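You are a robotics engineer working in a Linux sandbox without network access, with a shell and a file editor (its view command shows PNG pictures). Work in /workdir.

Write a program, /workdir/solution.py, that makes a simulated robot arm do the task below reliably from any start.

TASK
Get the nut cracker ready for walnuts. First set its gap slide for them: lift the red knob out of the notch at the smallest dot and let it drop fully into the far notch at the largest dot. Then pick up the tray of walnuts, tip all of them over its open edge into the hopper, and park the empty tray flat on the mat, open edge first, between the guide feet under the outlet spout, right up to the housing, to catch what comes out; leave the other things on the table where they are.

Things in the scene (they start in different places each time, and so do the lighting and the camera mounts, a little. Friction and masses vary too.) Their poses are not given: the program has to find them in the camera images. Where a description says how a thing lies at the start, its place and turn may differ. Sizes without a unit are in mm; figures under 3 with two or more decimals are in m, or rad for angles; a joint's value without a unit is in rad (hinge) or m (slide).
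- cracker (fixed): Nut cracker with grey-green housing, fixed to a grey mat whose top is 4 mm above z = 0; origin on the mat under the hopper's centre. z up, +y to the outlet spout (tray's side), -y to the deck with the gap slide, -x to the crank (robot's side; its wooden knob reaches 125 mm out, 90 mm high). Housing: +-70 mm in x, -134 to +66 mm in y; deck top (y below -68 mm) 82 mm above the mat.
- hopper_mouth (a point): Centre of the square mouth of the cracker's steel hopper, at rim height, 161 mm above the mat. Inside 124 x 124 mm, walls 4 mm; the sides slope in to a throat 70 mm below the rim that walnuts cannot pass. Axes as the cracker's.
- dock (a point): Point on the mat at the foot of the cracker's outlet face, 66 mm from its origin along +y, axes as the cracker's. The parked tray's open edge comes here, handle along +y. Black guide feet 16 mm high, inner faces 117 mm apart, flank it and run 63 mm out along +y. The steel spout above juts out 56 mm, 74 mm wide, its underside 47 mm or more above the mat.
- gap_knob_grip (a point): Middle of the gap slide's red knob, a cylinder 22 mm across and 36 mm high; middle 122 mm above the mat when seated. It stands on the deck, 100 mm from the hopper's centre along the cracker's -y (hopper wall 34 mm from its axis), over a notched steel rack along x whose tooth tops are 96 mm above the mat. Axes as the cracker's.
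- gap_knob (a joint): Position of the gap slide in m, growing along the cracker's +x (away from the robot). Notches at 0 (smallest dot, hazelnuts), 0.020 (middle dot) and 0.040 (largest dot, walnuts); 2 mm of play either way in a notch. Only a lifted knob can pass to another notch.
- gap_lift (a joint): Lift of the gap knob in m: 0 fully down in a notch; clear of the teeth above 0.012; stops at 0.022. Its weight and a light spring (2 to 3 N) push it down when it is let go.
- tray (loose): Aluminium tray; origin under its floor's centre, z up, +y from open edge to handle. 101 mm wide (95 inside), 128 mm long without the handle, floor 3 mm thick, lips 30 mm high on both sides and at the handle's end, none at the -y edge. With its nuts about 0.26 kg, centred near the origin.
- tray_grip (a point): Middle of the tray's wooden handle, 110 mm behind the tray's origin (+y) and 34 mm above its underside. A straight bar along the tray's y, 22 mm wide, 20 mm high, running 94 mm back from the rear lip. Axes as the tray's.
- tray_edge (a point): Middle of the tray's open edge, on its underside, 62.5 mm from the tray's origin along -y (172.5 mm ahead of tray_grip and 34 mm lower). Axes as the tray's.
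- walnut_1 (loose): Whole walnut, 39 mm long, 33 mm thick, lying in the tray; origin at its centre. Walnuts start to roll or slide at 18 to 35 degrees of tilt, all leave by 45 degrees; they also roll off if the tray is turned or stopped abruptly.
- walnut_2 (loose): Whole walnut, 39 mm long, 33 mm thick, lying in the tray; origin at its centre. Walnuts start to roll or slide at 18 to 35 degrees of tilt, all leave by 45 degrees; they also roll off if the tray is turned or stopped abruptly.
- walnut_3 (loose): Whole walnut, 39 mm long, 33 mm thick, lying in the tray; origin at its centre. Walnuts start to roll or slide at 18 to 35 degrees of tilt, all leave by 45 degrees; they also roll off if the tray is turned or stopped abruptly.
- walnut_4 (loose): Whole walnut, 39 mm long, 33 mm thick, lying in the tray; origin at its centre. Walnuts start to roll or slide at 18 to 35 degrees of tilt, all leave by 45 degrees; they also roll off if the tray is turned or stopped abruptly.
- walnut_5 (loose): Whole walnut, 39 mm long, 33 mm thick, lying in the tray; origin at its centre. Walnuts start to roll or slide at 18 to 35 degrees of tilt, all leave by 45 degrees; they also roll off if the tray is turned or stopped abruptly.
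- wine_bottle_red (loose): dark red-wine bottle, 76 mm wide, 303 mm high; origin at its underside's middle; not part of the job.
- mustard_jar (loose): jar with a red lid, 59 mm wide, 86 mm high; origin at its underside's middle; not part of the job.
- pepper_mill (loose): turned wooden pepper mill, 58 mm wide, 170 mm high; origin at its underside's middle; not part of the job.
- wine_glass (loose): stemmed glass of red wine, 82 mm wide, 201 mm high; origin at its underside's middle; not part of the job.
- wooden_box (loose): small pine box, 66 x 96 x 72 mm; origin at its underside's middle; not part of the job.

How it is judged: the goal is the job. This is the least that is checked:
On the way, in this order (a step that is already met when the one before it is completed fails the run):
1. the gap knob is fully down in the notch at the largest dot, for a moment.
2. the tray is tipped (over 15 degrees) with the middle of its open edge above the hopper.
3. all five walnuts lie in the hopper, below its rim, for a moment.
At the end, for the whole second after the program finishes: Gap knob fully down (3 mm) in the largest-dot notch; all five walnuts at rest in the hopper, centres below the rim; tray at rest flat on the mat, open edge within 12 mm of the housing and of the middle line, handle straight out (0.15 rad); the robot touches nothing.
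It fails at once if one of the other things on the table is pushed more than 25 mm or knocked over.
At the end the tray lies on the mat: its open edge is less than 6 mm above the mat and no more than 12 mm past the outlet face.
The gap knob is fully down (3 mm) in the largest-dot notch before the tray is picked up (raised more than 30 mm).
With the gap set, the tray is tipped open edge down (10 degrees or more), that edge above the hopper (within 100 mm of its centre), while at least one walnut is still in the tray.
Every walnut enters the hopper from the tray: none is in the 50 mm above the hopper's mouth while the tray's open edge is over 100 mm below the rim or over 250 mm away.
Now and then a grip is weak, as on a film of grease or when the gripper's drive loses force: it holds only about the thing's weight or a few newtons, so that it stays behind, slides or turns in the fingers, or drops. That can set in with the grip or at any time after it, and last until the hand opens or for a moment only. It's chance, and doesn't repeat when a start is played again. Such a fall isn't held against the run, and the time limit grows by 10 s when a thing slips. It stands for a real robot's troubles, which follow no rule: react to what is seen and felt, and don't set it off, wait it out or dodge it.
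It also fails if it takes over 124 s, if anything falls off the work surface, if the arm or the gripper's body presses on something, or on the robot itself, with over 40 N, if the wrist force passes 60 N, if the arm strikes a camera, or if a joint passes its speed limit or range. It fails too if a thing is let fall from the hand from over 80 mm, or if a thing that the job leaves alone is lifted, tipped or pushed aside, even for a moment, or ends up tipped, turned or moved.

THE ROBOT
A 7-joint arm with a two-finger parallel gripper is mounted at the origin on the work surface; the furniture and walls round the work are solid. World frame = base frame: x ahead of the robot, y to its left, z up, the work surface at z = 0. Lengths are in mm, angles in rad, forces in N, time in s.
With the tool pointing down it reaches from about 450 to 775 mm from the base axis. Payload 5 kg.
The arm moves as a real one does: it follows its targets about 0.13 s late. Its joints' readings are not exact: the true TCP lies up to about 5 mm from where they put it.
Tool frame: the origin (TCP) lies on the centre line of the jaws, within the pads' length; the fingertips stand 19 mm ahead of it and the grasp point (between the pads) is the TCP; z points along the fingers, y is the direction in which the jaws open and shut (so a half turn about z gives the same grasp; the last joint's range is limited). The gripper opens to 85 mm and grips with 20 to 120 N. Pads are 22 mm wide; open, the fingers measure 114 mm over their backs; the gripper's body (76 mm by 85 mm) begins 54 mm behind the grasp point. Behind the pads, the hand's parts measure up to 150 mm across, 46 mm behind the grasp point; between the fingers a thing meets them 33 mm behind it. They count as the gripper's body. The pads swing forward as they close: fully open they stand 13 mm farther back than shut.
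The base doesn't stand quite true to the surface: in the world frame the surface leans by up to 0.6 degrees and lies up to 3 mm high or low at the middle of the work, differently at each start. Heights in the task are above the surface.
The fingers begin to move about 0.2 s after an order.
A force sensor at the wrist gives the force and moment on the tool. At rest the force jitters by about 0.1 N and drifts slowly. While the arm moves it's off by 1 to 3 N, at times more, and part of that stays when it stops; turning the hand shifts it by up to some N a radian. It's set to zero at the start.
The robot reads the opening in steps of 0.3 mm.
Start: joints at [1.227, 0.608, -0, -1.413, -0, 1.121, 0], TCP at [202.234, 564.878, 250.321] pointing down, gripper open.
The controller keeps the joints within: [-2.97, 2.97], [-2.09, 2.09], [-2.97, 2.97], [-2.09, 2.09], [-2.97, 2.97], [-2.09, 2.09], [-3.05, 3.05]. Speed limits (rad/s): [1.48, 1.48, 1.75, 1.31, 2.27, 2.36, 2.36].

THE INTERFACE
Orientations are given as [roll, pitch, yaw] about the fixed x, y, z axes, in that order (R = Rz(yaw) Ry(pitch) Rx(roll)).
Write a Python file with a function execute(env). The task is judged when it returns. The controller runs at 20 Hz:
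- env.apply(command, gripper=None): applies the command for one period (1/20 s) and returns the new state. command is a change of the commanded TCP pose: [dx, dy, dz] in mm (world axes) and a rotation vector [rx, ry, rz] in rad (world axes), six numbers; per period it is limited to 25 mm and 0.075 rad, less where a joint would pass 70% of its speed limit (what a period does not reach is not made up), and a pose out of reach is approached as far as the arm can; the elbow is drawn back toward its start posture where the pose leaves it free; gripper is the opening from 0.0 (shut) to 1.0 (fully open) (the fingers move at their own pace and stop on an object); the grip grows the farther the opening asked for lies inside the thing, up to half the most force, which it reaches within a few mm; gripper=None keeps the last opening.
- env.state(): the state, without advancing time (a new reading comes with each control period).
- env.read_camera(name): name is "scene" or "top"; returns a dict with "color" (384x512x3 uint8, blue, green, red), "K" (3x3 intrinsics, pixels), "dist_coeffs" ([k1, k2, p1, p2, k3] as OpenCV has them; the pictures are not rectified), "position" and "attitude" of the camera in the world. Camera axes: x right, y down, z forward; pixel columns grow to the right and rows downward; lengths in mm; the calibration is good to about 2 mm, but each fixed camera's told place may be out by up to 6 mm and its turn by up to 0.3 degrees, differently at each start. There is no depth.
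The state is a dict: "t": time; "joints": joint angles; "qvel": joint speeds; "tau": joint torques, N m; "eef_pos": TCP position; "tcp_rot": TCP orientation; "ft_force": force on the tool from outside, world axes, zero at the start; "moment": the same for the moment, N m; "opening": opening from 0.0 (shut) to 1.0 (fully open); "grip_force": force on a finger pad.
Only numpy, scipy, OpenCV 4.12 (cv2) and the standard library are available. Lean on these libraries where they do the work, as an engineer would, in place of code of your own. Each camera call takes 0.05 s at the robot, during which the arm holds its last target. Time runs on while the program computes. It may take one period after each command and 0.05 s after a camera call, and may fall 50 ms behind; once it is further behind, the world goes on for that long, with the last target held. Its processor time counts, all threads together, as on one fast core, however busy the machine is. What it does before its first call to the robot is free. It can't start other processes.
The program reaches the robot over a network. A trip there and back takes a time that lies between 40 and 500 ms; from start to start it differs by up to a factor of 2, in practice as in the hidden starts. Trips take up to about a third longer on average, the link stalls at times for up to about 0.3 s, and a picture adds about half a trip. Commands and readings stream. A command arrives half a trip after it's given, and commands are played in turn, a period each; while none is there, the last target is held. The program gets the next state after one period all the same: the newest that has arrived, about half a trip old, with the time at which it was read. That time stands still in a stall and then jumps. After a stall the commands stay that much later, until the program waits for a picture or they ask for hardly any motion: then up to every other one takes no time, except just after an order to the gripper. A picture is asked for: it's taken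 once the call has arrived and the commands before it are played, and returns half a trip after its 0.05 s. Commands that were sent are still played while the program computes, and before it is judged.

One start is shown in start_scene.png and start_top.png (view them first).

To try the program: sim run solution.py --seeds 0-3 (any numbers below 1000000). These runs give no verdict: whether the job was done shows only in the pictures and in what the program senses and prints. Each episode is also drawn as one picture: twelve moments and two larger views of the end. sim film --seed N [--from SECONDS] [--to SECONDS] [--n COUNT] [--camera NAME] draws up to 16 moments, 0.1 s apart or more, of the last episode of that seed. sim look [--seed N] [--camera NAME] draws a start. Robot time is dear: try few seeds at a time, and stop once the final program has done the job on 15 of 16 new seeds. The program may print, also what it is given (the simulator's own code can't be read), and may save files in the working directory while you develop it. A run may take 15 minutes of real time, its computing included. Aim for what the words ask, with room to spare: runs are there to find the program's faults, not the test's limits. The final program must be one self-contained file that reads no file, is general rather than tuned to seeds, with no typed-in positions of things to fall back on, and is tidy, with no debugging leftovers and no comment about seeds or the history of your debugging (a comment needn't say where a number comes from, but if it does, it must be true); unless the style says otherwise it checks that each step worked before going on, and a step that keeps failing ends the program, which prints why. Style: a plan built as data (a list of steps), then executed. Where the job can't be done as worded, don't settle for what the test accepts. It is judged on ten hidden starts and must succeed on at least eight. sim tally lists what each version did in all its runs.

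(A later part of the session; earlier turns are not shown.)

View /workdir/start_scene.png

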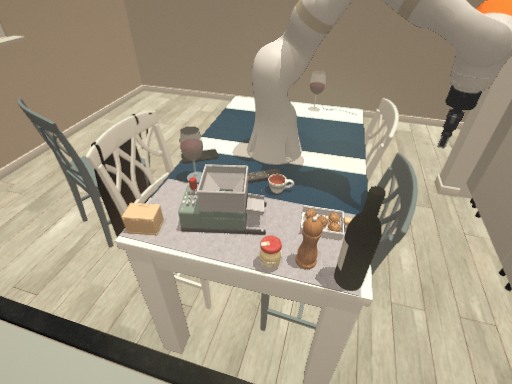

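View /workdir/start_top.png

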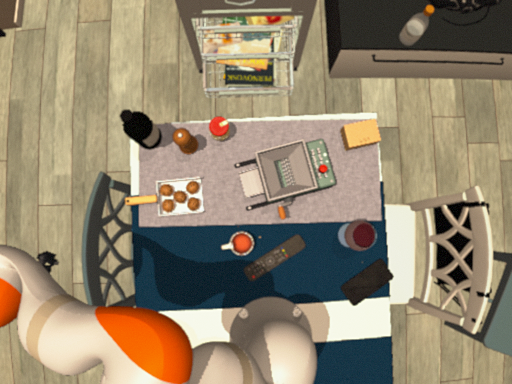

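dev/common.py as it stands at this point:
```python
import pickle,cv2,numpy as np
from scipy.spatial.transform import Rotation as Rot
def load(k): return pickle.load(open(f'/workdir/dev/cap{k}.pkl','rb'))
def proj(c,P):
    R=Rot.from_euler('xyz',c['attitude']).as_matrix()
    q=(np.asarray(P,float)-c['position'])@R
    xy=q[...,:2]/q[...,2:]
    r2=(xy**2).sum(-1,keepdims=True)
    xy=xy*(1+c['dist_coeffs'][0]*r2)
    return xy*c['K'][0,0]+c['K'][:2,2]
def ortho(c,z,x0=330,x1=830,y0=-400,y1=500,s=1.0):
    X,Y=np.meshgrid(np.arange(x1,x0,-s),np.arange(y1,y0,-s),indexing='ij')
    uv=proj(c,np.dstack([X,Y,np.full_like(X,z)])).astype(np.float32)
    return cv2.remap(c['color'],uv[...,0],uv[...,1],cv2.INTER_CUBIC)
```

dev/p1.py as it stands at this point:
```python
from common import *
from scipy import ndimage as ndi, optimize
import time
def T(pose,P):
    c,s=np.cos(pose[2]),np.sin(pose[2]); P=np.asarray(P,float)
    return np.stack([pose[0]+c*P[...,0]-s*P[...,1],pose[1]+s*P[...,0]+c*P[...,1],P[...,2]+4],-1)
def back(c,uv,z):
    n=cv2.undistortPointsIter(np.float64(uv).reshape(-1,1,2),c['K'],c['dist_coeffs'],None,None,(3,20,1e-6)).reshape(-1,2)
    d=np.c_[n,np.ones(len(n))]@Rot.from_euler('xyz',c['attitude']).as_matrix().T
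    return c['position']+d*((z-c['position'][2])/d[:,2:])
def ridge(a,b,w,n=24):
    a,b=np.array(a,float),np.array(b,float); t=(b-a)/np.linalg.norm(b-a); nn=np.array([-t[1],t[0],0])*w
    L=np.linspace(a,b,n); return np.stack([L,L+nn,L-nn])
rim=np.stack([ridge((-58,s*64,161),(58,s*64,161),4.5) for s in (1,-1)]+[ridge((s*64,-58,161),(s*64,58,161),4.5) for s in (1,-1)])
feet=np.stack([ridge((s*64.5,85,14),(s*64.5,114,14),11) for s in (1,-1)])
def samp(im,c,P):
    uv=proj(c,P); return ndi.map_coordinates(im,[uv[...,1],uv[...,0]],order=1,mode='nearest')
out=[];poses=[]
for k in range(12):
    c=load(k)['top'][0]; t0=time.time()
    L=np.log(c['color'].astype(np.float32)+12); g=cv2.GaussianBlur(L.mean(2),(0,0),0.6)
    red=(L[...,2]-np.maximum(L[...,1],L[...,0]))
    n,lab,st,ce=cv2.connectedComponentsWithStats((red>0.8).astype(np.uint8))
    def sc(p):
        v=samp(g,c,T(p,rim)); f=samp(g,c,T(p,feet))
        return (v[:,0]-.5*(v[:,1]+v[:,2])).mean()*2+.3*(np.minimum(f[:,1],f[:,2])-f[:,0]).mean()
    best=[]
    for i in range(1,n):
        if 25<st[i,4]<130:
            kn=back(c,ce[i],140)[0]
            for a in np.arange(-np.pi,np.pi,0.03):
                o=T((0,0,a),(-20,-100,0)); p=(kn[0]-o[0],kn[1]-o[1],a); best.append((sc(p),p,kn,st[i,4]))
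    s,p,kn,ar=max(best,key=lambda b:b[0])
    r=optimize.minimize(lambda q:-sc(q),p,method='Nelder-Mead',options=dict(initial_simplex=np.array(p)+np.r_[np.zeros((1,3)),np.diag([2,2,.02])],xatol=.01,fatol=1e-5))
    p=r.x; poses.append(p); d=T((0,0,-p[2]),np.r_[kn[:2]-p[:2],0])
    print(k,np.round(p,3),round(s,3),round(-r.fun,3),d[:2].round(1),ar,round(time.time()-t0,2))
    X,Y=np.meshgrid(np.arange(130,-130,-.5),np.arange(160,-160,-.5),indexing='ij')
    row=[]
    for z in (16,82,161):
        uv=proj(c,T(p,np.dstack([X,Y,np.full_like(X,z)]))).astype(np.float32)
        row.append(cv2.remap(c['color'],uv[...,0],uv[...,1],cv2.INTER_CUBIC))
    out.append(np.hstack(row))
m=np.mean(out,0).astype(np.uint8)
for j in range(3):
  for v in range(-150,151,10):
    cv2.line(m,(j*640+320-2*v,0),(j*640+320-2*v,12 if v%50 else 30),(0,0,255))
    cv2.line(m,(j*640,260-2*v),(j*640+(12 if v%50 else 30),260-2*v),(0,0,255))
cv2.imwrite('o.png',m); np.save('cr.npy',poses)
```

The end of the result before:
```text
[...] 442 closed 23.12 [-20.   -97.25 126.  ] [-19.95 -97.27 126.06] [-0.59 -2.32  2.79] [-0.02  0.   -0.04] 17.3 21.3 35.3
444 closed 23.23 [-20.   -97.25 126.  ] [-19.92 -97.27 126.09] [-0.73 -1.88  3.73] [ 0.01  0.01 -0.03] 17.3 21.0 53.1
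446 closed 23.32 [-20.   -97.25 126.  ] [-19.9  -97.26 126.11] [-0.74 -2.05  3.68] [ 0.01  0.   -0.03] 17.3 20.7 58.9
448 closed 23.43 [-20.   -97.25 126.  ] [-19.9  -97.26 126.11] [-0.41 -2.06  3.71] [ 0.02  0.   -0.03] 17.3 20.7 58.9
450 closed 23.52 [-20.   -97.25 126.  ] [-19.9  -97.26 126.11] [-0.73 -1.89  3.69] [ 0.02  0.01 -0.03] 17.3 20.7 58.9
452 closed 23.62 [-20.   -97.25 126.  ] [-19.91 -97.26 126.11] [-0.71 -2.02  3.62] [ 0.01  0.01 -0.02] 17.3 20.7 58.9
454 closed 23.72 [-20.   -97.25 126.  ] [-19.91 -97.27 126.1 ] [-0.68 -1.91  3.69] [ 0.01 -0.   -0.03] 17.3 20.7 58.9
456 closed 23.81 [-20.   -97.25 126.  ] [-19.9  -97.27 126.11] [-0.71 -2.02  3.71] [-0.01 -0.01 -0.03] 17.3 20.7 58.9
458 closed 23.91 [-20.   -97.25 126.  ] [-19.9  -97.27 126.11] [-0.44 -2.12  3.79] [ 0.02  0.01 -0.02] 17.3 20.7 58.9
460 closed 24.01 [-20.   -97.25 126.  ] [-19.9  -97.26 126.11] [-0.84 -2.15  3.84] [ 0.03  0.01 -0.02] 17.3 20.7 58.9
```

```bash
cd /workdir; cat > dev/grab2.py <<'E'
import pickle, uuid
def execute(env):
    n=uuid.uuid4().hex[:6]
    pickle.dump({'top':[env.read_camera('top')]},open(f'/workdir/dev/tmp_{n}.pkl','wb')); print('ID',n)
E
sim run dev/grab2.py --seeds 12-59 | awk '/^seed [0-9]+:/{s=$2; sub(":","",s)} /ID/{print "mv dev/tmp_"$2".pkl dev/cap"s".pkl"}' | sh; ls dev | wc -l
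cat > dev/z3.py <<'E'
from common import *
ims=[]
for k in range(12,60):
    im=ortho(load(k)['top'][0],30,x0=280,x1=700,y0=-380,y1=450,s=2.1); cv2.putText(im,str(k),(150,20),0,0.7,(0,0,255),2); ims.append(im)
cv2.imwrite('o.png',np.vstack([np.hstack(ims[i:i+5]+[0*ims[0]]*(5-len(ims[i:i+5]))) for i in range(0,48,5)]))
E
cd dev; python3 z3.py
```

View /workdir/dev/o.png

```text
75
```

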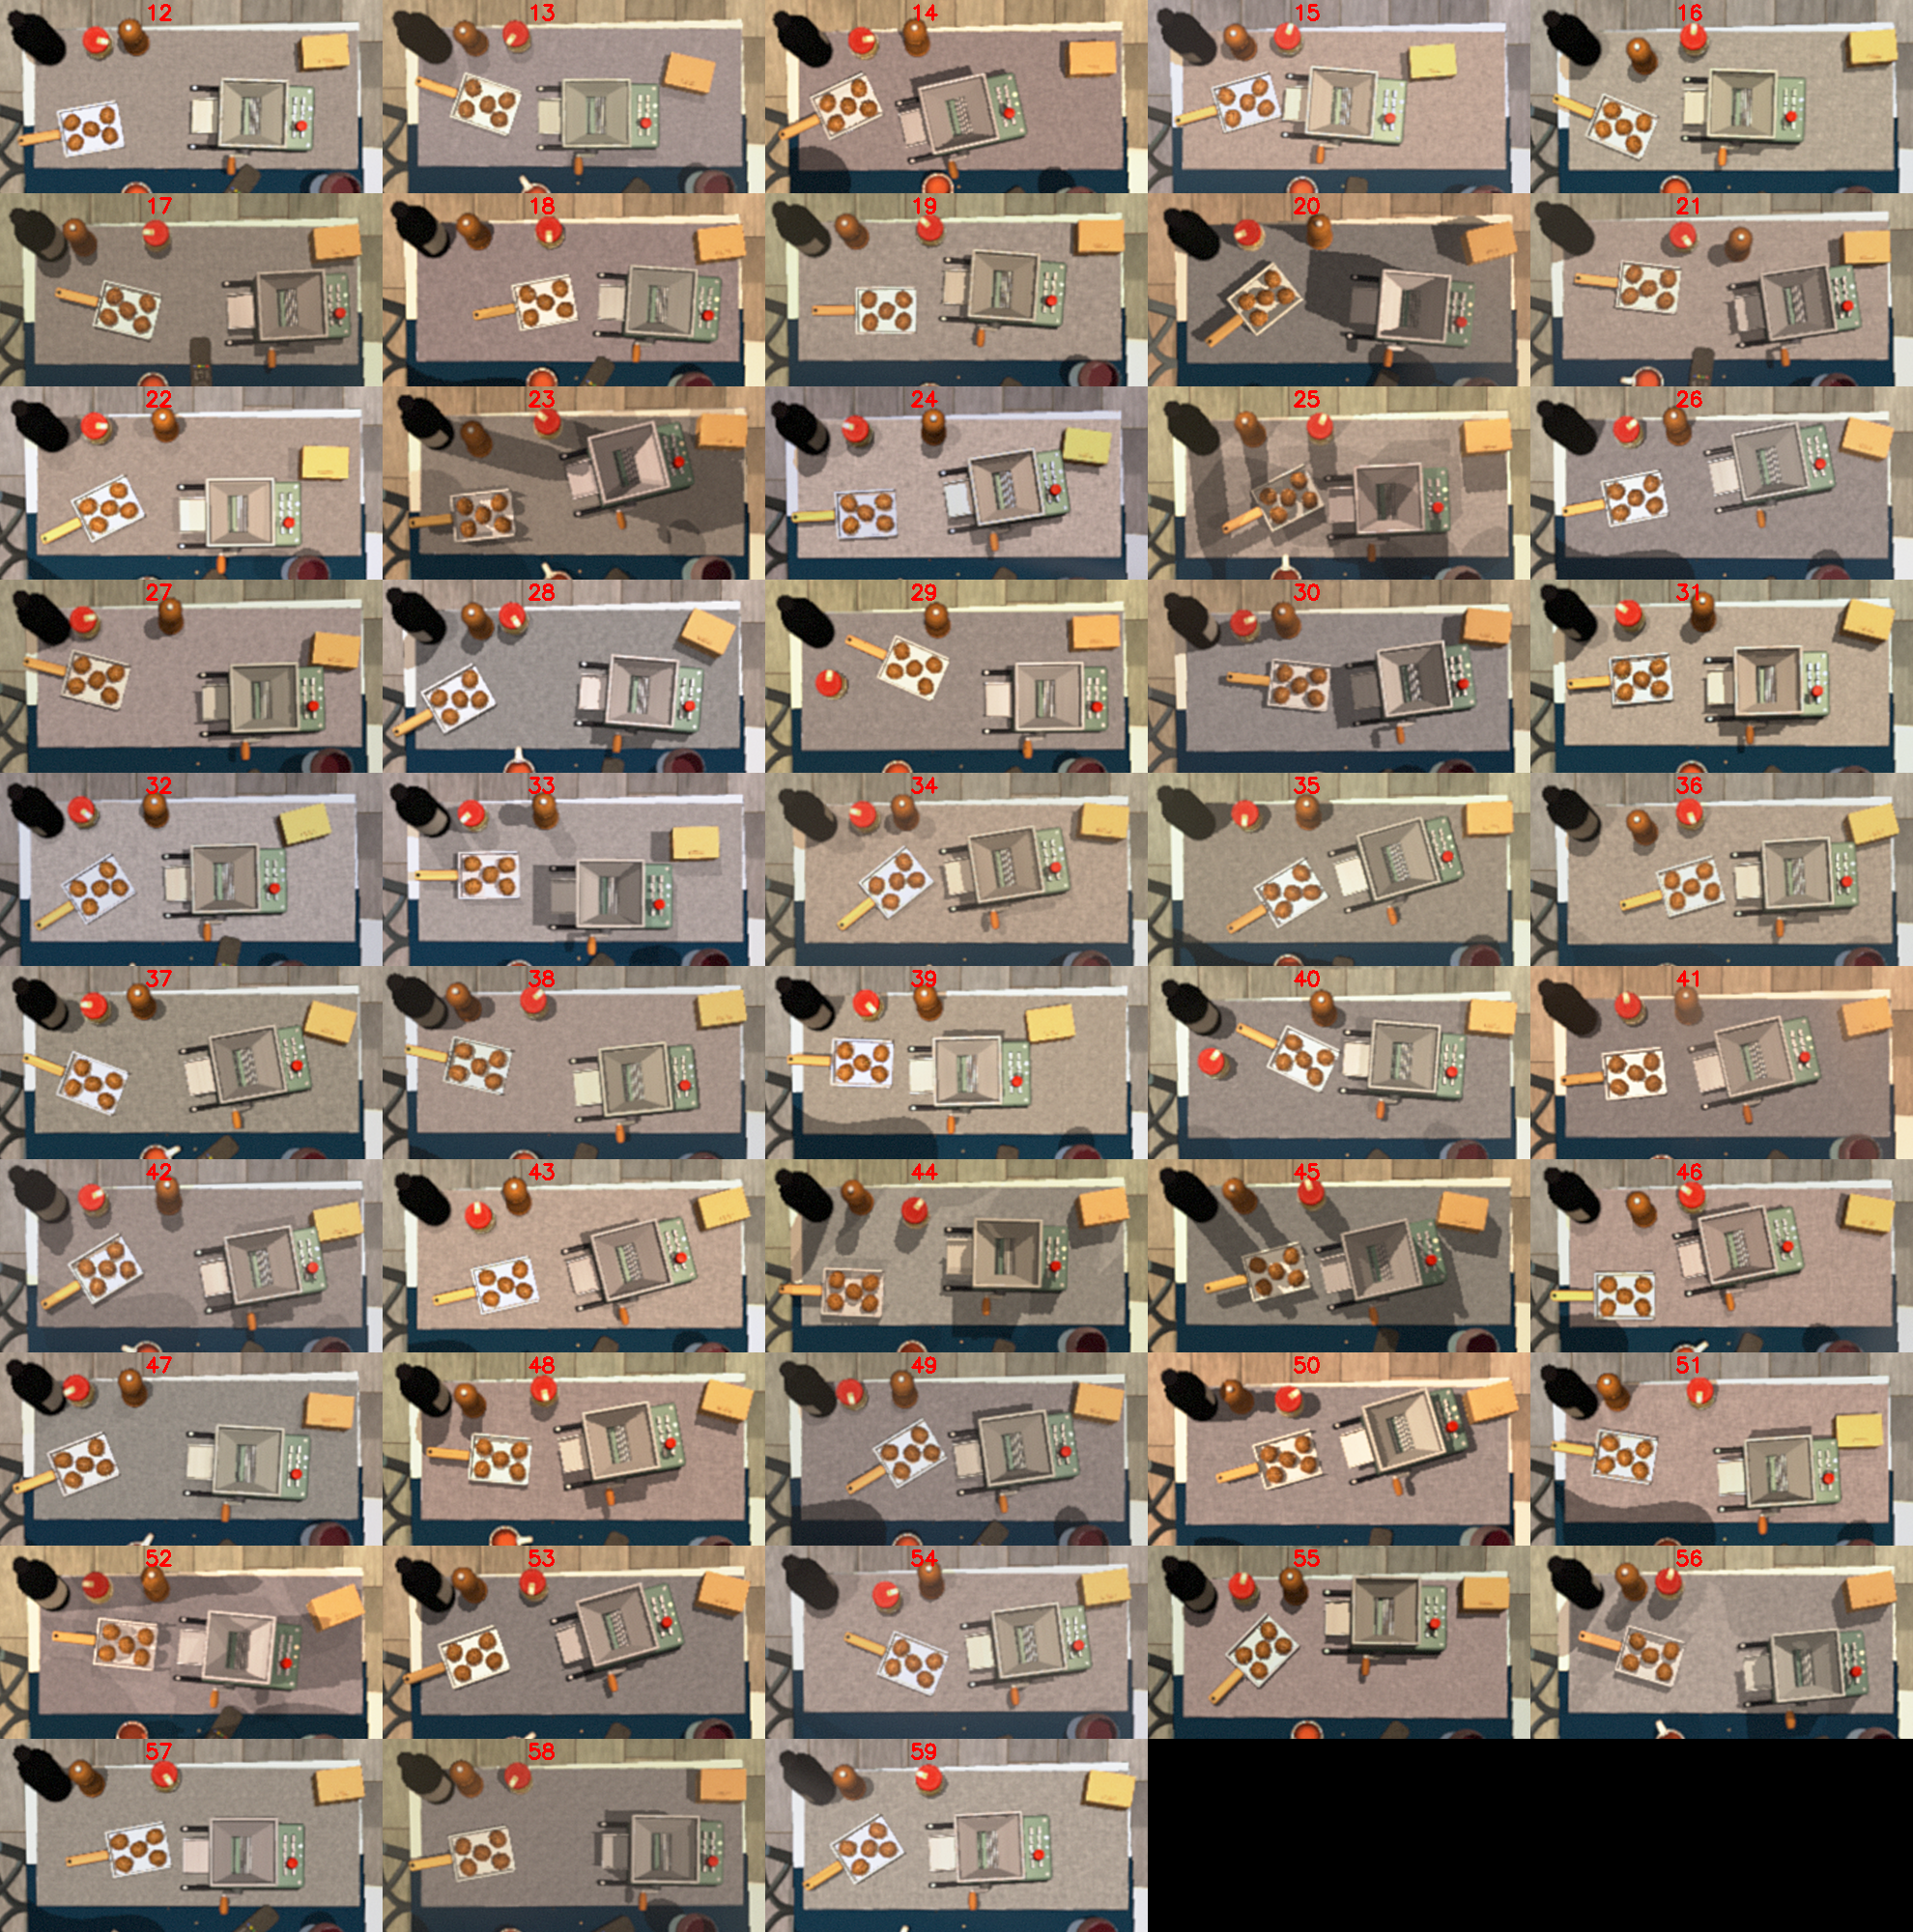

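```bash
cd /workdir/dev; cat > vis.py <<'E'
from dataclasses import dataclass

import cv2
import numpy as np
from scipy import ndimage, optimize
from scipy.spatial.transform import Rotation

MAT = 4.0
RIM = 161.0
KNOB_Y, KNOB_Z, KNOB_RADIUS = -100.0, 122.0, 11.0
FIRST_NOTCH = -20.0
HANDLE_MID, HANDLE_Z = 110.0, 34.0
NUT_RADIUS = 17.0


class StepFailed(Exception):
    """A step did not do what it should; the message says why."""

@dataclass(frozen=True)
class Frame:
    """Pose of a thing that stands on the mat."""
    x: float
    y: float
    yaw: float

    def to_world(self, points):
        return turn(points, self.yaw) + (self.x, self.y, MAT)

    def to_local(self, points):
        return turn(np.subtract(points, (self.x, self.y, MAT)), -self.yaw)


def turn(vectors, yaw):
    c, s = np.cos(yaw), np.sin(yaw)
    return np.asarray(vectors, float) @ np.array([[c, s, 0], [-s, c, 0], [0, 0, 1]])


# ---------------------------------------------------------------- seeing

def stripe(start, end, offset, count=24):
    """Points along a level line and along its two neighbours, `offset` to either side."""
    line = np.linspace(start, end, count)
    along = line[-1] - line[0]
    side = turn(along, np.pi / 2) * offset / np.linalg.norm(along)
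    return np.stack([line, line + side, line - side])


RIM_STRIPES = np.stack([stripe((-58, s, RIM), (58, s, RIM), 4.5) for s in (-64, 64)]
                       + [stripe((s, -58, RIM), (s, 58, RIM), 4.5) for s in (-64, 64)])
FOOT_STRIPES = np.stack([stripe((s, 85, 14), (s, 114, 14), 11) for s in (-64.5, 64.5)])
HANDLE_SIDES = np.stack([stripe((s, 150 if s > 0 else 70, 40), (s, 70 if s > 0 else 150, 40), 2.5)
                         for s in (-11, 11)])
HANDLE_ENDS = np.stack([stripe((7 * s, HANDLE_MID - 47 * s, 40), (-7 * s, HANDLE_MID - 47 * s, 40), 2.5, 6)
                        for s in (-1, 1)])
LIP_STRIPES = np.stack([stripe((s, -5, 30), (s, 60, 30), 4) for s in (-49, 49)]
                       + [stripe((16 * s, 64, 30), (46 * s, 64, 30), 4) for s in (-1, 1)])


class View:
    """One picture of the top camera, as colour channels that can be read at world points."""
    CELL = 2.0
    GRID = np.stack(np.meshgrid(np.arange(150, 750, CELL), np.arange(-450, 480, CELL), indexing="ij"), -1)

    def __init__(self, shot):
        self.shot = shot
        self.axes = Rotation.from_euler("xyz", shot["attitude"]).as_matrix()
        smooth = cv2.GaussianBlur(shot["color"].astype(np.float32), (0, 0), 0.6)
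        blue, green, red = cv2.split(np.log(smooth + 12))
        self.light = (blue + green + red) / 3
        self.warm = red - blue
        self.red = red - np.maximum(green, blue)

    def pixels(self, points):
        ray = (points - self.shot["position"]) @ self.axes
        xy = ray[..., :2] / ray[..., 2:]
        r2 = (xy ** 2).sum(-1, keepdims=True)
        k1, k2, _, _, k3 = self.shot["dist_coeffs"]
        K = self.shot["K"]
        return xy * (1 + r2 * (k1 + r2 * (k2 + r2 * k3))) * np.diag(K)[:2] + K[:2, 2]

    def read(self, channel, points):
        uv = self.pixels(points)
        return ndimage.map_coordinates(channel, [uv[..., 1], uv[..., 0]], order=1, mode="nearest")

    def level(self, channel, height):
        """The channel on GRID, as if everything seen lay `height` above the mat."""
        uv = self.pixels(np.insert(self.GRID, 2, MAT + height, axis=-1)).astype(np.float32)
        return cv2.remap(channel, uv, None, cv2.INTER_LINEAR, borderMode=cv2.BORDER_REPLICATE)


def ring_mean(image, inner, outer):
    """Mean of a GRID image between two radii round each cell."""
    n = int(outer / View.CELL) + 1
    radius = np.hypot(*np.mgrid[-n:n + 1, -n:n + 1]) * View.CELL
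    kernel = np.float32((radius >= inner) & (radius <= outer))
    return cv2.filter2D(image, -1, kernel / kernel.sum())


def peaks(score, least, apart):
    """GRID positions of the local maxima above `least`, best first."""
    top = ndimage.maximum_filter(score, int(2 * apart / View.CELL) + 1)
    cells = np.argwhere((score == top) & (score > least))
    found = []
    for cell in sorted(map(tuple, cells), key=lambda c: -score[c]):
        if all(np.linalg.norm(View.GRID[cell] - other) > apart for other in found):
            found.append(View.GRID[cell])
    return found


def refine(score, frame):
    start = np.array([frame.x, frame.y, frame.yaw])
    simplex = start + np.vstack([np.zeros(3), np.diag([2, 2, 0.02])])
    fit = optimize.minimize(lambda p: -score(Frame(*p)), start, method="Nelder-Mead",
                            options=dict(initial_simplex=simplex, xatol=0.02, fatol=1e-4))
    return Frame(*fit.x), -fit.fun


def frame_through(point, local, yaw):
    """The frame with this yaw in which the world `point` has the coordinates `local`."""
    return Frame(*(point[:2] - turn((*local, 0), yaw)[:2]), yaw)


def find_knobs(view):
    """Centres of the knob-sized red spots."""
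    red = view.level(view.red, KNOB_Z)
    return peaks(ring_mean(red, 0, 11) - ring_mean(red, 15, 22), 0.45, 20)


def find_cracker(view):
    """Fits the hopper's bright rim and the black guide feet, starting from the red knob."""
    def score(frame):
        rim = view.read(view.light, frame.to_world(RIM_STRIPES))
        feet = view.read(view.light, frame.to_world(FOOT_STRIPES))
        return (2 * rim[:, 0] - rim[:, 1] - rim[:, 2]).mean() + 0.3 * (feet[:, 1:].min(1) - feet[:, 0]).mean()

    guesses = [frame_through(spot, (FIRST_NOTCH, KNOB_Y), yaw)
               for spot in find_knobs(view) for yaw in np.arange(-np.pi / 2, np.pi / 2, 0.025)]
    fits = [refine(score, guess) for guess in sorted(guesses, key=score)[-3:]]
    frame, quality = max(fits, key=lambda fit: fit[1], default=(None, 0))
    if quality < 0.3:
        raise StepFailed("the cracker is not to be seen")
    view.q=quality
    return frame


def find_tray(view):
    """Finds the bar of the wooden handle, then the end of it at which the lips lie."""
    warm = view.level(view.warm, 40)
    u, v = np.mgrid[-30:31, -30:31] * View.CELL
    yaws = np.arange(0, np.pi, np.pi / 24)
    bars = []
    for yaw in yaws:
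        across, along = u * np.cos(yaw) + v * np.sin(yaw), v * np.cos(yaw) - u * np.sin(yaw)
        parts = []
        for half in (-24, 24):
            mid, left, right = (cv2.filter2D(warm, -1, k / k.sum()) for k in (
                np.float32((abs(across - side) < width) & (abs(along - half) < 21))
                for side, width in ((0, 9), (-18, 4), (18, 4))))
            parts.append(mid - np.maximum(left, right))
        bars.append(np.minimum(*parts))
    bars = np.array(bars)

    def outline(frame):
        sides = view.read(view.warm, frame.to_world(HANDLE_SIDES))
        ends = view.read(view.warm, frame.to_world(HANDLE_ENDS))
        return (sides[:, 2] - sides[:, 1]).mean() + 0.5 * (ends[:, 2] - ends[:, 1]).mean()

    def lips(frame):
        lip = view.read(view.light, frame.to_world(LIP_STRIPES)).mean(-1)
        return np.sort(np.ptp(lip, axis=1))[:3].mean()

    fits = []
    for spot in peaks(bars.max(0), 0.15, 40)[:3]:
        cell = np.round((spot - View.GRID[0, 0]) / View.CELL).astype(int)
        for flip in (0, np.pi):
            yaw = yaws[bars[:, cell[0], cell[1]].argmax()] - flip
            frame, quality = refine(outline, frame_through(spot, (0, HANDLE_MID), yaw))
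            fits.append((quality, lips(frame), frame, bars.max(0)[tuple(cell)]))
    return fits
E
cat > t2.py <<'E'
from common import *
from vis import *
import time
for k in range(60):
    t=time.process_time(); v=View(load(k)['top'][0]); c=find_cracker(v); t1=time.process_time()-t
    f=find_tray(v)
    print(k,len(find_knobs(v)),f'{c.x:.0f} {c.y:.0f} {c.yaw:.2f} q{v.q:.2f} r{np.hypot(*c.to_world((0,66+62.5+92,0))[:2]):.0f}',f'{t1:.2f} {time.process_time()-t:.2f}',' | '.join(f'{b:.2f} {q:.2f} {l:.2f} {fr.yaw:.2f}' for q,l,fr,b in f))
E
python3 t2.py
```

```text
0 9 493 -117 -0.09 q0.75 r524 0.18 0.99 0.55 0.63 0.30 0.70 | 0.55 0.63 0.12 -2.45 | 0.54 0.37 0.03 0.25 | 0.54 0.37 0.08 -2.89 | 0.34 0.29 0.01 0.13 | 0.34 0.29 0.03 -3.03
1 11 464 -40 0.29 q0.82 r436 0.25 1.08 0.69 0.76 0.23 0.44 | 0.69 0.76 0.05 -2.71 | 0.57 0.42 0.09 0.95 | 0.57 0.43 0.05 -2.16 | 0.37 0.17 0.14 1.57 | 0.37 0.17 0.01 -1.57
2 10 468 -48 -0.06 q0.81 r511 0.16 1.00 0.61 0.40 0.05 2.00 | 0.61 0.40 0.04 -1.14 | 0.52 0.65 0.02 2.70 | 0.52 0.65 0.19 -0.45 | 0.37 0.32 0.05 0.39 | 0.37 0.33 0.03 -2.88
3 11 436 -110 0.13 q0.65 r422 0.18 1.00 0.59 0.44 0.04 0.78 | 0.59 0.45 0.06 -2.39 | 0.58 0.44 0.01 1.87 | 0.58 0.44 0.02 -1.27 | 0.57 0.69 0.09 0.22 | 0.57 0.69 0.07 -2.92
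4 12 455 -41 -0.06 q0.76 r502 0.22 1.03 0.70 0.42 0.02 1.55 | 0.70 0.42 0.03 -1.59 | 0.41 0.64 0.03 3.06 | 0.41 0.64 0.13 -0.08 | 0.37 0.37 0.02 2.20 | 0.37 0.35 0.03 -1.09
5 13 457 -145 0.01 q0.88 r461 0.20 1.00 0.67 0.48 0.02 3.04 | 0.67 0.48 0.01 -0.10 | 0.65 0.48 0.05 0.78 | 0.65 0.48 0.01 -2.37 | 0.49 0.63 0.03 2.38 | 0.49 0.63 0.09 -0.76
6 6 433 -46 0.10 q0.58 r447 0.14 0.94 0.51 0.33 0.02 1.69 | 0.51 0.29 0.02 -1.49 | 0.45 0.36 0.01 1.72 | 0.45 0.35 0.07 -1.47 | 0.43 0.57 0.11 0.09 | 0.43 0.57 0.08 -3.05
7 12 484 -63 -0.02 q0.77 r512 0.19 1.00 0.68 0.82 0.16 0.31 | 0.68 0.82 0.11 -2.83 | 0.67 0.51 0.01 1.95 | 0.67 0.51 0.04 -1.19 | 0.64 0.48 0.02 1.86 | 0.64 0.48 0.02 -1.31
8 14 453 -83 0.22 q0.77 r426 0.22 1.05 0.68 0.59 0.06 0.53 | 0.68 0.59 0.01 -2.60 | 0.45 0.61 0.08 -0.01 | 0.45 0.61 0.01 -3.15 | 0.43 0.27 0.12 1.56 | 0.43 0.27 0.04 -1.58
9 13 457 -139 -0.08 q0.71 r482 0.26 1.09 0.71 0.52 0.04 2.09 | 0.71 0.52 0.08 -1.08 | 0.68 0.37 0.04 2.09 | 0.68 0.37 0.05 -1.06 | 0.56 0.71 0.32 0.50 | 0.56 0.71 0.01 -2.64
10 5 447 -67 0.19 q0.69 r432 0.11 1.01 0.62 0.70 0.26 0.93 | 0.62 0.70 0.11 -2.21 | 0.46 0.35 0.08 1.53 | 0.46 0.35 0.04 -1.61 | 0.34 0.28 0.19 1.76 | 0.34 0.28 0.02 -1.38
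11 11 446 -150 -0.07 q0.78 r467 0.27 1.34 0.57 0.70 0.01 3.06 | 0.57 0.70 0.22 -0.08 | 0.48 0.46 0.04 -0.07 | 0.48 0.46 0.03 -3.19 | 0.47 0.40 0.06 1.59 | 0.47 0.40 0.02 -1.55
12 13 442 -88 -0.04 q0.76 r469 0.31 1.39 0.72 0.41 0.03 1.67 | 0.72 0.41 0.02 -1.47 | 0.61 0.76 0.21 0.19 | 0.61 0.76 0.10 -2.95 | 0.40 0.25 0.01 1.51 | 0.40 0.43 0.02 -1.16
13 4 446 -11 0.00 q0.56 r491 0.11 0.98 0.60 0.72 0.06 2.82 | 0.60 0.72 0.18 -0.32 | 0.44 0.30 0.04 1.28 | 0.44 0.30 0.07 -1.86 | 0.43 0.38 0.07 1.60 | 0.43 0.38 0.01 -1.63
14 11 441 31 0.21 q0.69 r465 0.30 1.16 0.63 0.73 0.18 0.46 | 0.63 0.73 0.14 -2.69 | 0.57 0.41 0.02 1.05 | 0.57 0.41 0.02 -2.05 | 0.32 0.27 0.05 1.24 | 0.32 0.27 0.05 -1.92
15 4 463 28 -0.08 q0.59 r541 0.10 1.02 0.59 0.38 0.02 0.92 | 0.59 0.38 0.01 -2.21 | 0.58 0.39 0.05 1.84 | 0.58 0.39 0.01 -1.32 | 0.41 0.59 0.15 0.29 | 0.41 0.59 0.16 -2.86
16 11 461 -6 -0.02 q0.75 r514 0.20 1.05 0.67 0.43 0.05 2.14 | 0.67 0.43 0.03 -0.98 | 0.57 0.68 0.03 2.74 | 0.57 0.68 0.14 -0.40 | 0.35 0.17 0.03 2.83 | 0.35 0.17 0.01 -0.30
17 4 447 -165 0.06 q0.74 r437 0.10 0.97 0.59 0.71 0.04 2.89 | 0.59 0.71 0.19 -0.25 | 0.50 0.33 0.07 1.31 | 0.50 0.33 0.10 -1.83 | 0.49 0.40 0.01 2.27 | 0.49 0.40 0.06 -0.85
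18 11 451 -140 -0.08 q0.73 r475 0.20 1.10 0.62 0.72 0.19 0.19 | 0.62 0.72 0.00 -2.95 | 0.58 0.42 0.02 2.78 | 0.58 0.42 0.01 -0.36 | 0.39 0.39 0.01 1.72 | 0.39 0.39 0.02 -1.42
19 4 484 -60 -0.08 q0.76 r526 0.10 1.05 0.60 0.72 0.14 0.01 | 0.60 0.72 0.01 -3.14 | 0.53 0.34 0.03 1.58 | 0.53 0.34 0.02 -1.66 | 0.48 0.31 0.06 0.65 | 0.48 0.31 0.06 -2.51
20 7 444 -113 -0.09 q0.70 r477 0.21 1.29 0.67 0.67 0.41 0.67 | 0.67 0.67 0.02 -2.48 | 0.54 0.40 0.05 0.13 | 0.54 0.40 0.06 -3.00 | 0.42 0.32 0.13 1.37 | 0.42 0.32 0.02 -1.78
21 7 454 -118 0.16 q0.61 r431 0.19 1.28 0.48 0.59 0.03 3.02 | 0.48 0.59 0.22 -0.12 | 0.48 0.31 0.03 0.43 | 0.48 0.31 0.02 -2.71 | 0.45 0.30 0.04 1.39 | 0.45 0.30 0.04 -1.75
22 12 420 -62 0.01 q0.67 r447 0.30 1.50 0.71 0.48 0.04 3.00 | 0.71 0.48 0.01 -0.11 | 0.60 0.73 0.11 1.58 | 0.60 0.73 0.02 -1.56 | 0.39 0.38 0.01 1.76 | 0.39 0.36 0.02 -1.54
23 8 516 -73 0.26 q0.67 r481 0.23 1.38 0.66 0.72 0.24 0.09 | 0.66 0.72 0.25 -3.05 | 0.51 0.36 0.02 1.75 | 0.51 0.36 0.09 -1.39 | 0.49 0.35 0.04 1.73 | 0.49 0.35 0.07 -1.41
24 11 468 -64 0.16 q0.88 r460 0.30 1.22 0.64 0.44 0.06 2.62 | 0.64 0.44 0.04 -0.52 | 0.50 0.80 0.17 0.07 | 0.50 0.80 0.05 -3.07 | 0.30 0.29 0.05 2.15 | 0.30 0.29 0.02 -0.99
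25 3 446 -62 0.06 q0.60 r460 0.08 1.19 0.49 0.61 0.27 0.47 | 0.49 0.61 0.01 -2.68 | 0.43 0.33 0.06 2.06 | 0.43 0.33 0.05 -1.08 | 0.25 0.23 0.01 0.43 | 0.25 0.23 0.02 -2.71
26 3 518 -63 0.19 q0.64 r501 0.12 1.23 0.59 0.40 0.03 0.77 | 0.59 0.40 0.03 -2.38 | 0.53 0.38 0.01 1.68 | 0.53 0.38 0.03 -1.46 | 0.53 0.68 0.21 0.20 | 0.53 0.68 0.07 -2.94
27 15 434 -112 0.03 q0.81 r441 0.35 1.48 0.64 0.70 0.04 2.89 | 0.64 0.70 0.16 -0.25 | 0.60 0.42 0.05 0.36 | 0.60 0.41 0.02 -2.86 | 0.58 0.46 0.14 1.82 | 0.58 0.46 0.03 -1.32
28 13 444 -100 -0.08 q0.77 r476 0.31 1.46 0.62 0.67 0.35 0.51 | 0.62 0.67 0.06 -2.63 | 0.55 0.39 0.04 1.91 | 0.55 0.39 0.06 -1.23 | 0.45 0.34 0.31 1.53 | 0.45 0.34 0.02 -1.61
29 12 437 -148 0.02 q0.79 r439 0.29 1.43 0.65 0.49 0.08 0.13 | 0.65 0.49 0.02 -3.02 | 0.62 0.73 0.02 2.73 | 0.62 0.73 0.20 -0.41 | 0.46 0.55 0.03 1.39 | 0.46 0.34 0.02 -2.07
30 6 468 -114 0.14 q0.83 r450 0.18 1.30 0.67 0.75 0.02 3.04 | 0.67 0.75 0.39 -0.10 | 0.46 0.33 0.02 0.55 | 0.46 0.33 0.02 -2.59 | 0.43 0.29 0.08 1.45 | 0.43 0.29 0.05 -1.70
31 9 465 -57 0.03 q0.80 r487 0.23 1.38 0.60 0.39 0.04 0.63 | 0.60 0.39 0.03 -2.51 | 0.52 0.72 0.25 0.09 | 0.52 0.72 0.08 -3.05 | 0.38 0.45 0.02 1.82 | 0.38 0.45 0.02 -1.33
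32 14 459 -32 0.02 q0.81 r491 0.33 1.43 0.72 0.45 0.02 -0.02 | 0.72 0.46 0.02 -3.06 | 0.52 0.68 0.11 0.57 | 0.52 0.68 0.10 -2.57 | 0.34 0.19 0.30 1.56 | 0.34 0.19 0.02 -1.58
33 16 431 -39 -0.01 q0.73 r469 0.36 1.33 0.60 0.46 0.05 0.58 | 0.60 0.43 0.05 -2.62 | 0.55 0.64 0.32 0.00 | 0.55 0.65 0.03 -3.15 | 0.48 0.42 0.09 1.96 | 0.48 0.49 0.07 -1.46
34 3 488 -64 0.17 q0.66 r477 0.09 0.92 0.45 0.33 0.06 0.17 | 0.45 0.34 0.05 -2.96 | 0.40 0.54 0.25 0.69 | 0.40 0.54 0.03 -2.46 | 0.29 0.20 0.01 1.68 | 0.29 0.45 0.02 -1.26
35 3 498 -82 0.28 q0.70 r456 0.08 0.91 0.55 0.64 0.18 0.55 | 0.55 0.64 0.02 -2.59 | 0.43 0.36 0.01 0.02 | 0.43 0.36 0.04 -3.12 | 0.42 0.38 0.03 3.04 | 0.42 0.38 0.05 -0.10
36 3 469 -116 0.07 q0.73 r464 0.08 0.93 0.60 0.38 0.05 1.81 | 0.60 0.38 0.07 -1.34 | 0.57 0.37 0.02 0.83 | 0.57 0.37 0.02 -2.30 | 0.47 0.59 0.23 0.29 | 0.47 0.59 0.01 -2.85
37 13 475 -75 0.19 q0.78 r457 0.30 1.40 0.70 0.36 0.07 2.24 | 0.70 0.48 0.04 -0.93 | 0.57 0.69 0.02 2.78 | 0.57 0.69 0.18 -0.37 | 0.39 0.24 0.01 1.49 | 0.39 0.24 0.02 -1.68
38 4 442 -87 0.10 q0.75 r441 0.11 1.05 0.51 0.36 0.00 0.35 | 0.51 0.36 0.03 -2.73 | 0.49 0.63 0.06 2.91 | 0.49 0.63 0.13 -0.23 | 0.42 0.33 0.21 1.64 | 0.42 0.32 0.01 -1.58
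39 13 459 12 0.01 q0.66 r512 0.23 1.29 0.68 0.44 0.02 2.37 | 0.68 0.44 0.03 -0.75 | 0.66 0.50 0.02 1.41 | 0.66 0.49 0.01 -1.65 | 0.53 0.68 0.19 -0.05 | 0.53 0.68 0.06 -3.19
40 3 487 -95 -0.07 q0.72 r518 0.12 1.21 0.61 0.44 0.03 2.13 | 0.61 0.44 0.04 -1.00 | 0.60 0.42 0.03 -0.05 | 0.60 0.42 0.03 -3.19 | 0.52 0.69 0.03 2.69 | 0.52 0.69 0.22 -0.45
41 6 487 -30 0.24 q0.52 r472 0.18 1.26 0.66 0.74 0.23 0.11 | 0.66 0.74 0.03 -3.04 | 0.50 0.35 0.05 2.67 | 0.50 0.34 0.04 -0.48 | 0.34 0.40 0.01 1.52 | 0.34 0.39 0.01 -1.44
42 4 457 -110 0.19 q0.61 r430 0.14 1.25 0.57 0.36 0.06 1.99 | 0.57 0.36 0.02 -1.16 | 0.54 0.66 0.30 0.54 | 0.54 0.66 0.08 -2.60 | 0.47 0.31 0.05 1.47 | 0.47 0.28 0.02 -1.61
43 11 469 -78 0.25 q0.75 r436 0.27 1.13 0.78 0.63 0.02 2.82 | 0.78 0.63 0.04 -0.32 | 0.44 0.61 0.19 0.22 | 0.44 0.61 0.02 -2.92 | 0.35 0.18 0.04 0.89 | 0.35 0.34 0.11 -2.25
44 13 483 -66 -0.02 q0.72 r510 0.23 1.10 0.63 0.72 0.22 -0.03 | 0.63 0.72 0.13 -3.17 | 0.55 0.42 0.09 1.44 | 0.55 0.42 0.01 -1.67 | 0.54 0.41 0.01 0.47 | 0.54 0.41 0.07 -2.67
45 10 470 -49 0.24 q0.67 r449 0.18 1.14 0.69 0.74 0.30 0.25 | 0.69 0.74 0.01 -2.89 | 0.50 0.41 0.05 1.86 | 0.50 0.40 0.16 -1.36 | 0.48 0.37 0.05 2.79 | 0.48 0.37 0.09 -0.35
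46 6 496 5 0.20 q0.85 r504 0.13 1.03 0.74 0.47 0.05 2.59 | 0.74 0.47 0.05 -0.54 | 0.48 0.60 0.22 -0.00 | 0.48 0.60 0.04 -3.14 | 0.39 0.37 0.02 1.82 | 0.39 0.37 0.04 -1.39
47 14 453 -79 -0.06 q0.69 r487 0.34 1.50 0.64 0.48 0.03 3.06 | 0.64 0.47 0.01 -0.11 | 0.63 0.49 0.02 2.89 | 0.63 0.49 0.03 -0.23 | 0.59 0.69 0.21 0.38 | 0.59 0.69 0.10 -2.76
48 9 494 -57 0.19 q0.73 r479 0.25 1.19 0.63 0.45 0.04 2.55 | 0.63 0.45 0.04 -0.59 | 0.62 0.76 0.02 3.03 | 0.62 0.76 0.26 -0.11 | 0.40 0.33 0.01 1.49 | 0.40 0.41 0.01 -1.59
49 3 478 -84 0.14 q0.77 r466 0.10 1.02 0.58 0.70 0.26 0.55 | 0.58 0.70 0.04 -2.59 | 0.50 0.35 0.05 2.22 | 0.50 0.35 0.02 -0.93 | 0.30 0.37 0.04 1.66 | 0.30 0.37 0.01 -1.48
50 9 516 -93 0.30 q0.97 r467 0.15 0.97 0.59 0.67 0.22 0.27 | 0.59 0.67 0.01 -2.87 | 0.57 0.40 0.05 1.82 | 0.57 0.40 0.01 -1.32 | 0.53 0.19 0.12 1.57 | 0.53 0.19 0.01 -1.57
51 12 432 -78 0.06 q0.78 r442 0.20 1.15 0.67 0.49 0.03 2.40 | 0.67 0.49 0.03 -0.74 | 0.66 0.44 0.09 1.46 | 0.66 0.44 0.04 -1.69 | 0.57 0.49 0.16 1.57 | 0.57 0.49 0.05 -1.52
52 9 466 -59 -0.09 q0.74 r513 0.27 1.46 0.66 0.74 0.06 3.03 | 0.66 0.74 0.26 -0.11 | 0.56 0.39 0.03 2.44 | 0.56 0.39 0.06 -0.71 | 0.51 0.40 0.03 1.31 | 0.51 0.40 0.02 -1.81
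53 10 510 -53 0.29 q0.81 r475 0.29 1.47 0.66 0.74 0.37 0.35 | 0.66 0.74 0.13 -2.79 | 0.64 0.46 0.07 0.88 | 0.64 0.46 0.06 -2.26 | 0.38 0.34 0.05 1.65 | 0.38 0.40 0.01 -1.55
54 4 480 -109 0.14 q0.64 r462 0.15 1.27 0.55 0.35 0.05 2.19 | 0.55 0.36 0.04 -0.92 | 0.54 0.67 0.01 2.76 | 0.54 0.67 0.14 -0.38 | 0.29 0.46 0.01 1.50 | 0.29 0.46 0.01 -1.65
55 11 536 -57 0.01 q0.79 r559 0.19 1.20 0.66 0.46 0.04 2.28 | 0.66 0.46 0.02 -0.86 | 0.64 0.47 0.03 2.39 | 0.64 0.47 0.01 -0.77 | 0.60 0.73 0.39 0.80 | 0.60 0.73 0.03 -2.34
56 14 432 -135 0.10 q0.73 r418 0.31 1.21 0.61 0.45 0.02 1.30 | 0.61 0.45 0.02 -1.84 | 0.60 0.68 0.02 2.86 | 0.60 0.68 0.24 -0.28 | 0.60 0.49 0.07 1.71 | 0.60 0.49 0.04 -1.43
57 12 441 -70 -0.00 q0.72 r467 0.21 1.05 0.73 0.54 0.04 0.62 | 0.73 0.54 0.03 -2.52 | 0.55 0.69 0.19 0.19 | 0.55 0.69 0.01 -2.96 | 0.47 0.36 0.29 1.56 | 0.47 0.37 0.04 -1.47
58 5 451 -147 -0.01 q0.74 r459 0.11 0.94 0.60 0.68 0.21 0.20 | 0.60 0.68 0.10 -2.94 | 0.44 0.30 0.03 1.88 | 0.44 0.30 0.02 -1.26 | 0.44 0.29 0.04 2.82 | 0.44 0.29 0.01 -0.32
59 16 454 -28 0.05 q0.60 r482 0.26 1.09 0.63 0.79 0.18 0.54 | 0.63 0.79 0.08 -2.59 | 0.54 0.38 0.03 -0.03 | 0.54 0.38 0.03 -3.17 | 0.34 0.20 0.21 1.61 | 0.34 0.20 0.01 -1.58
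```

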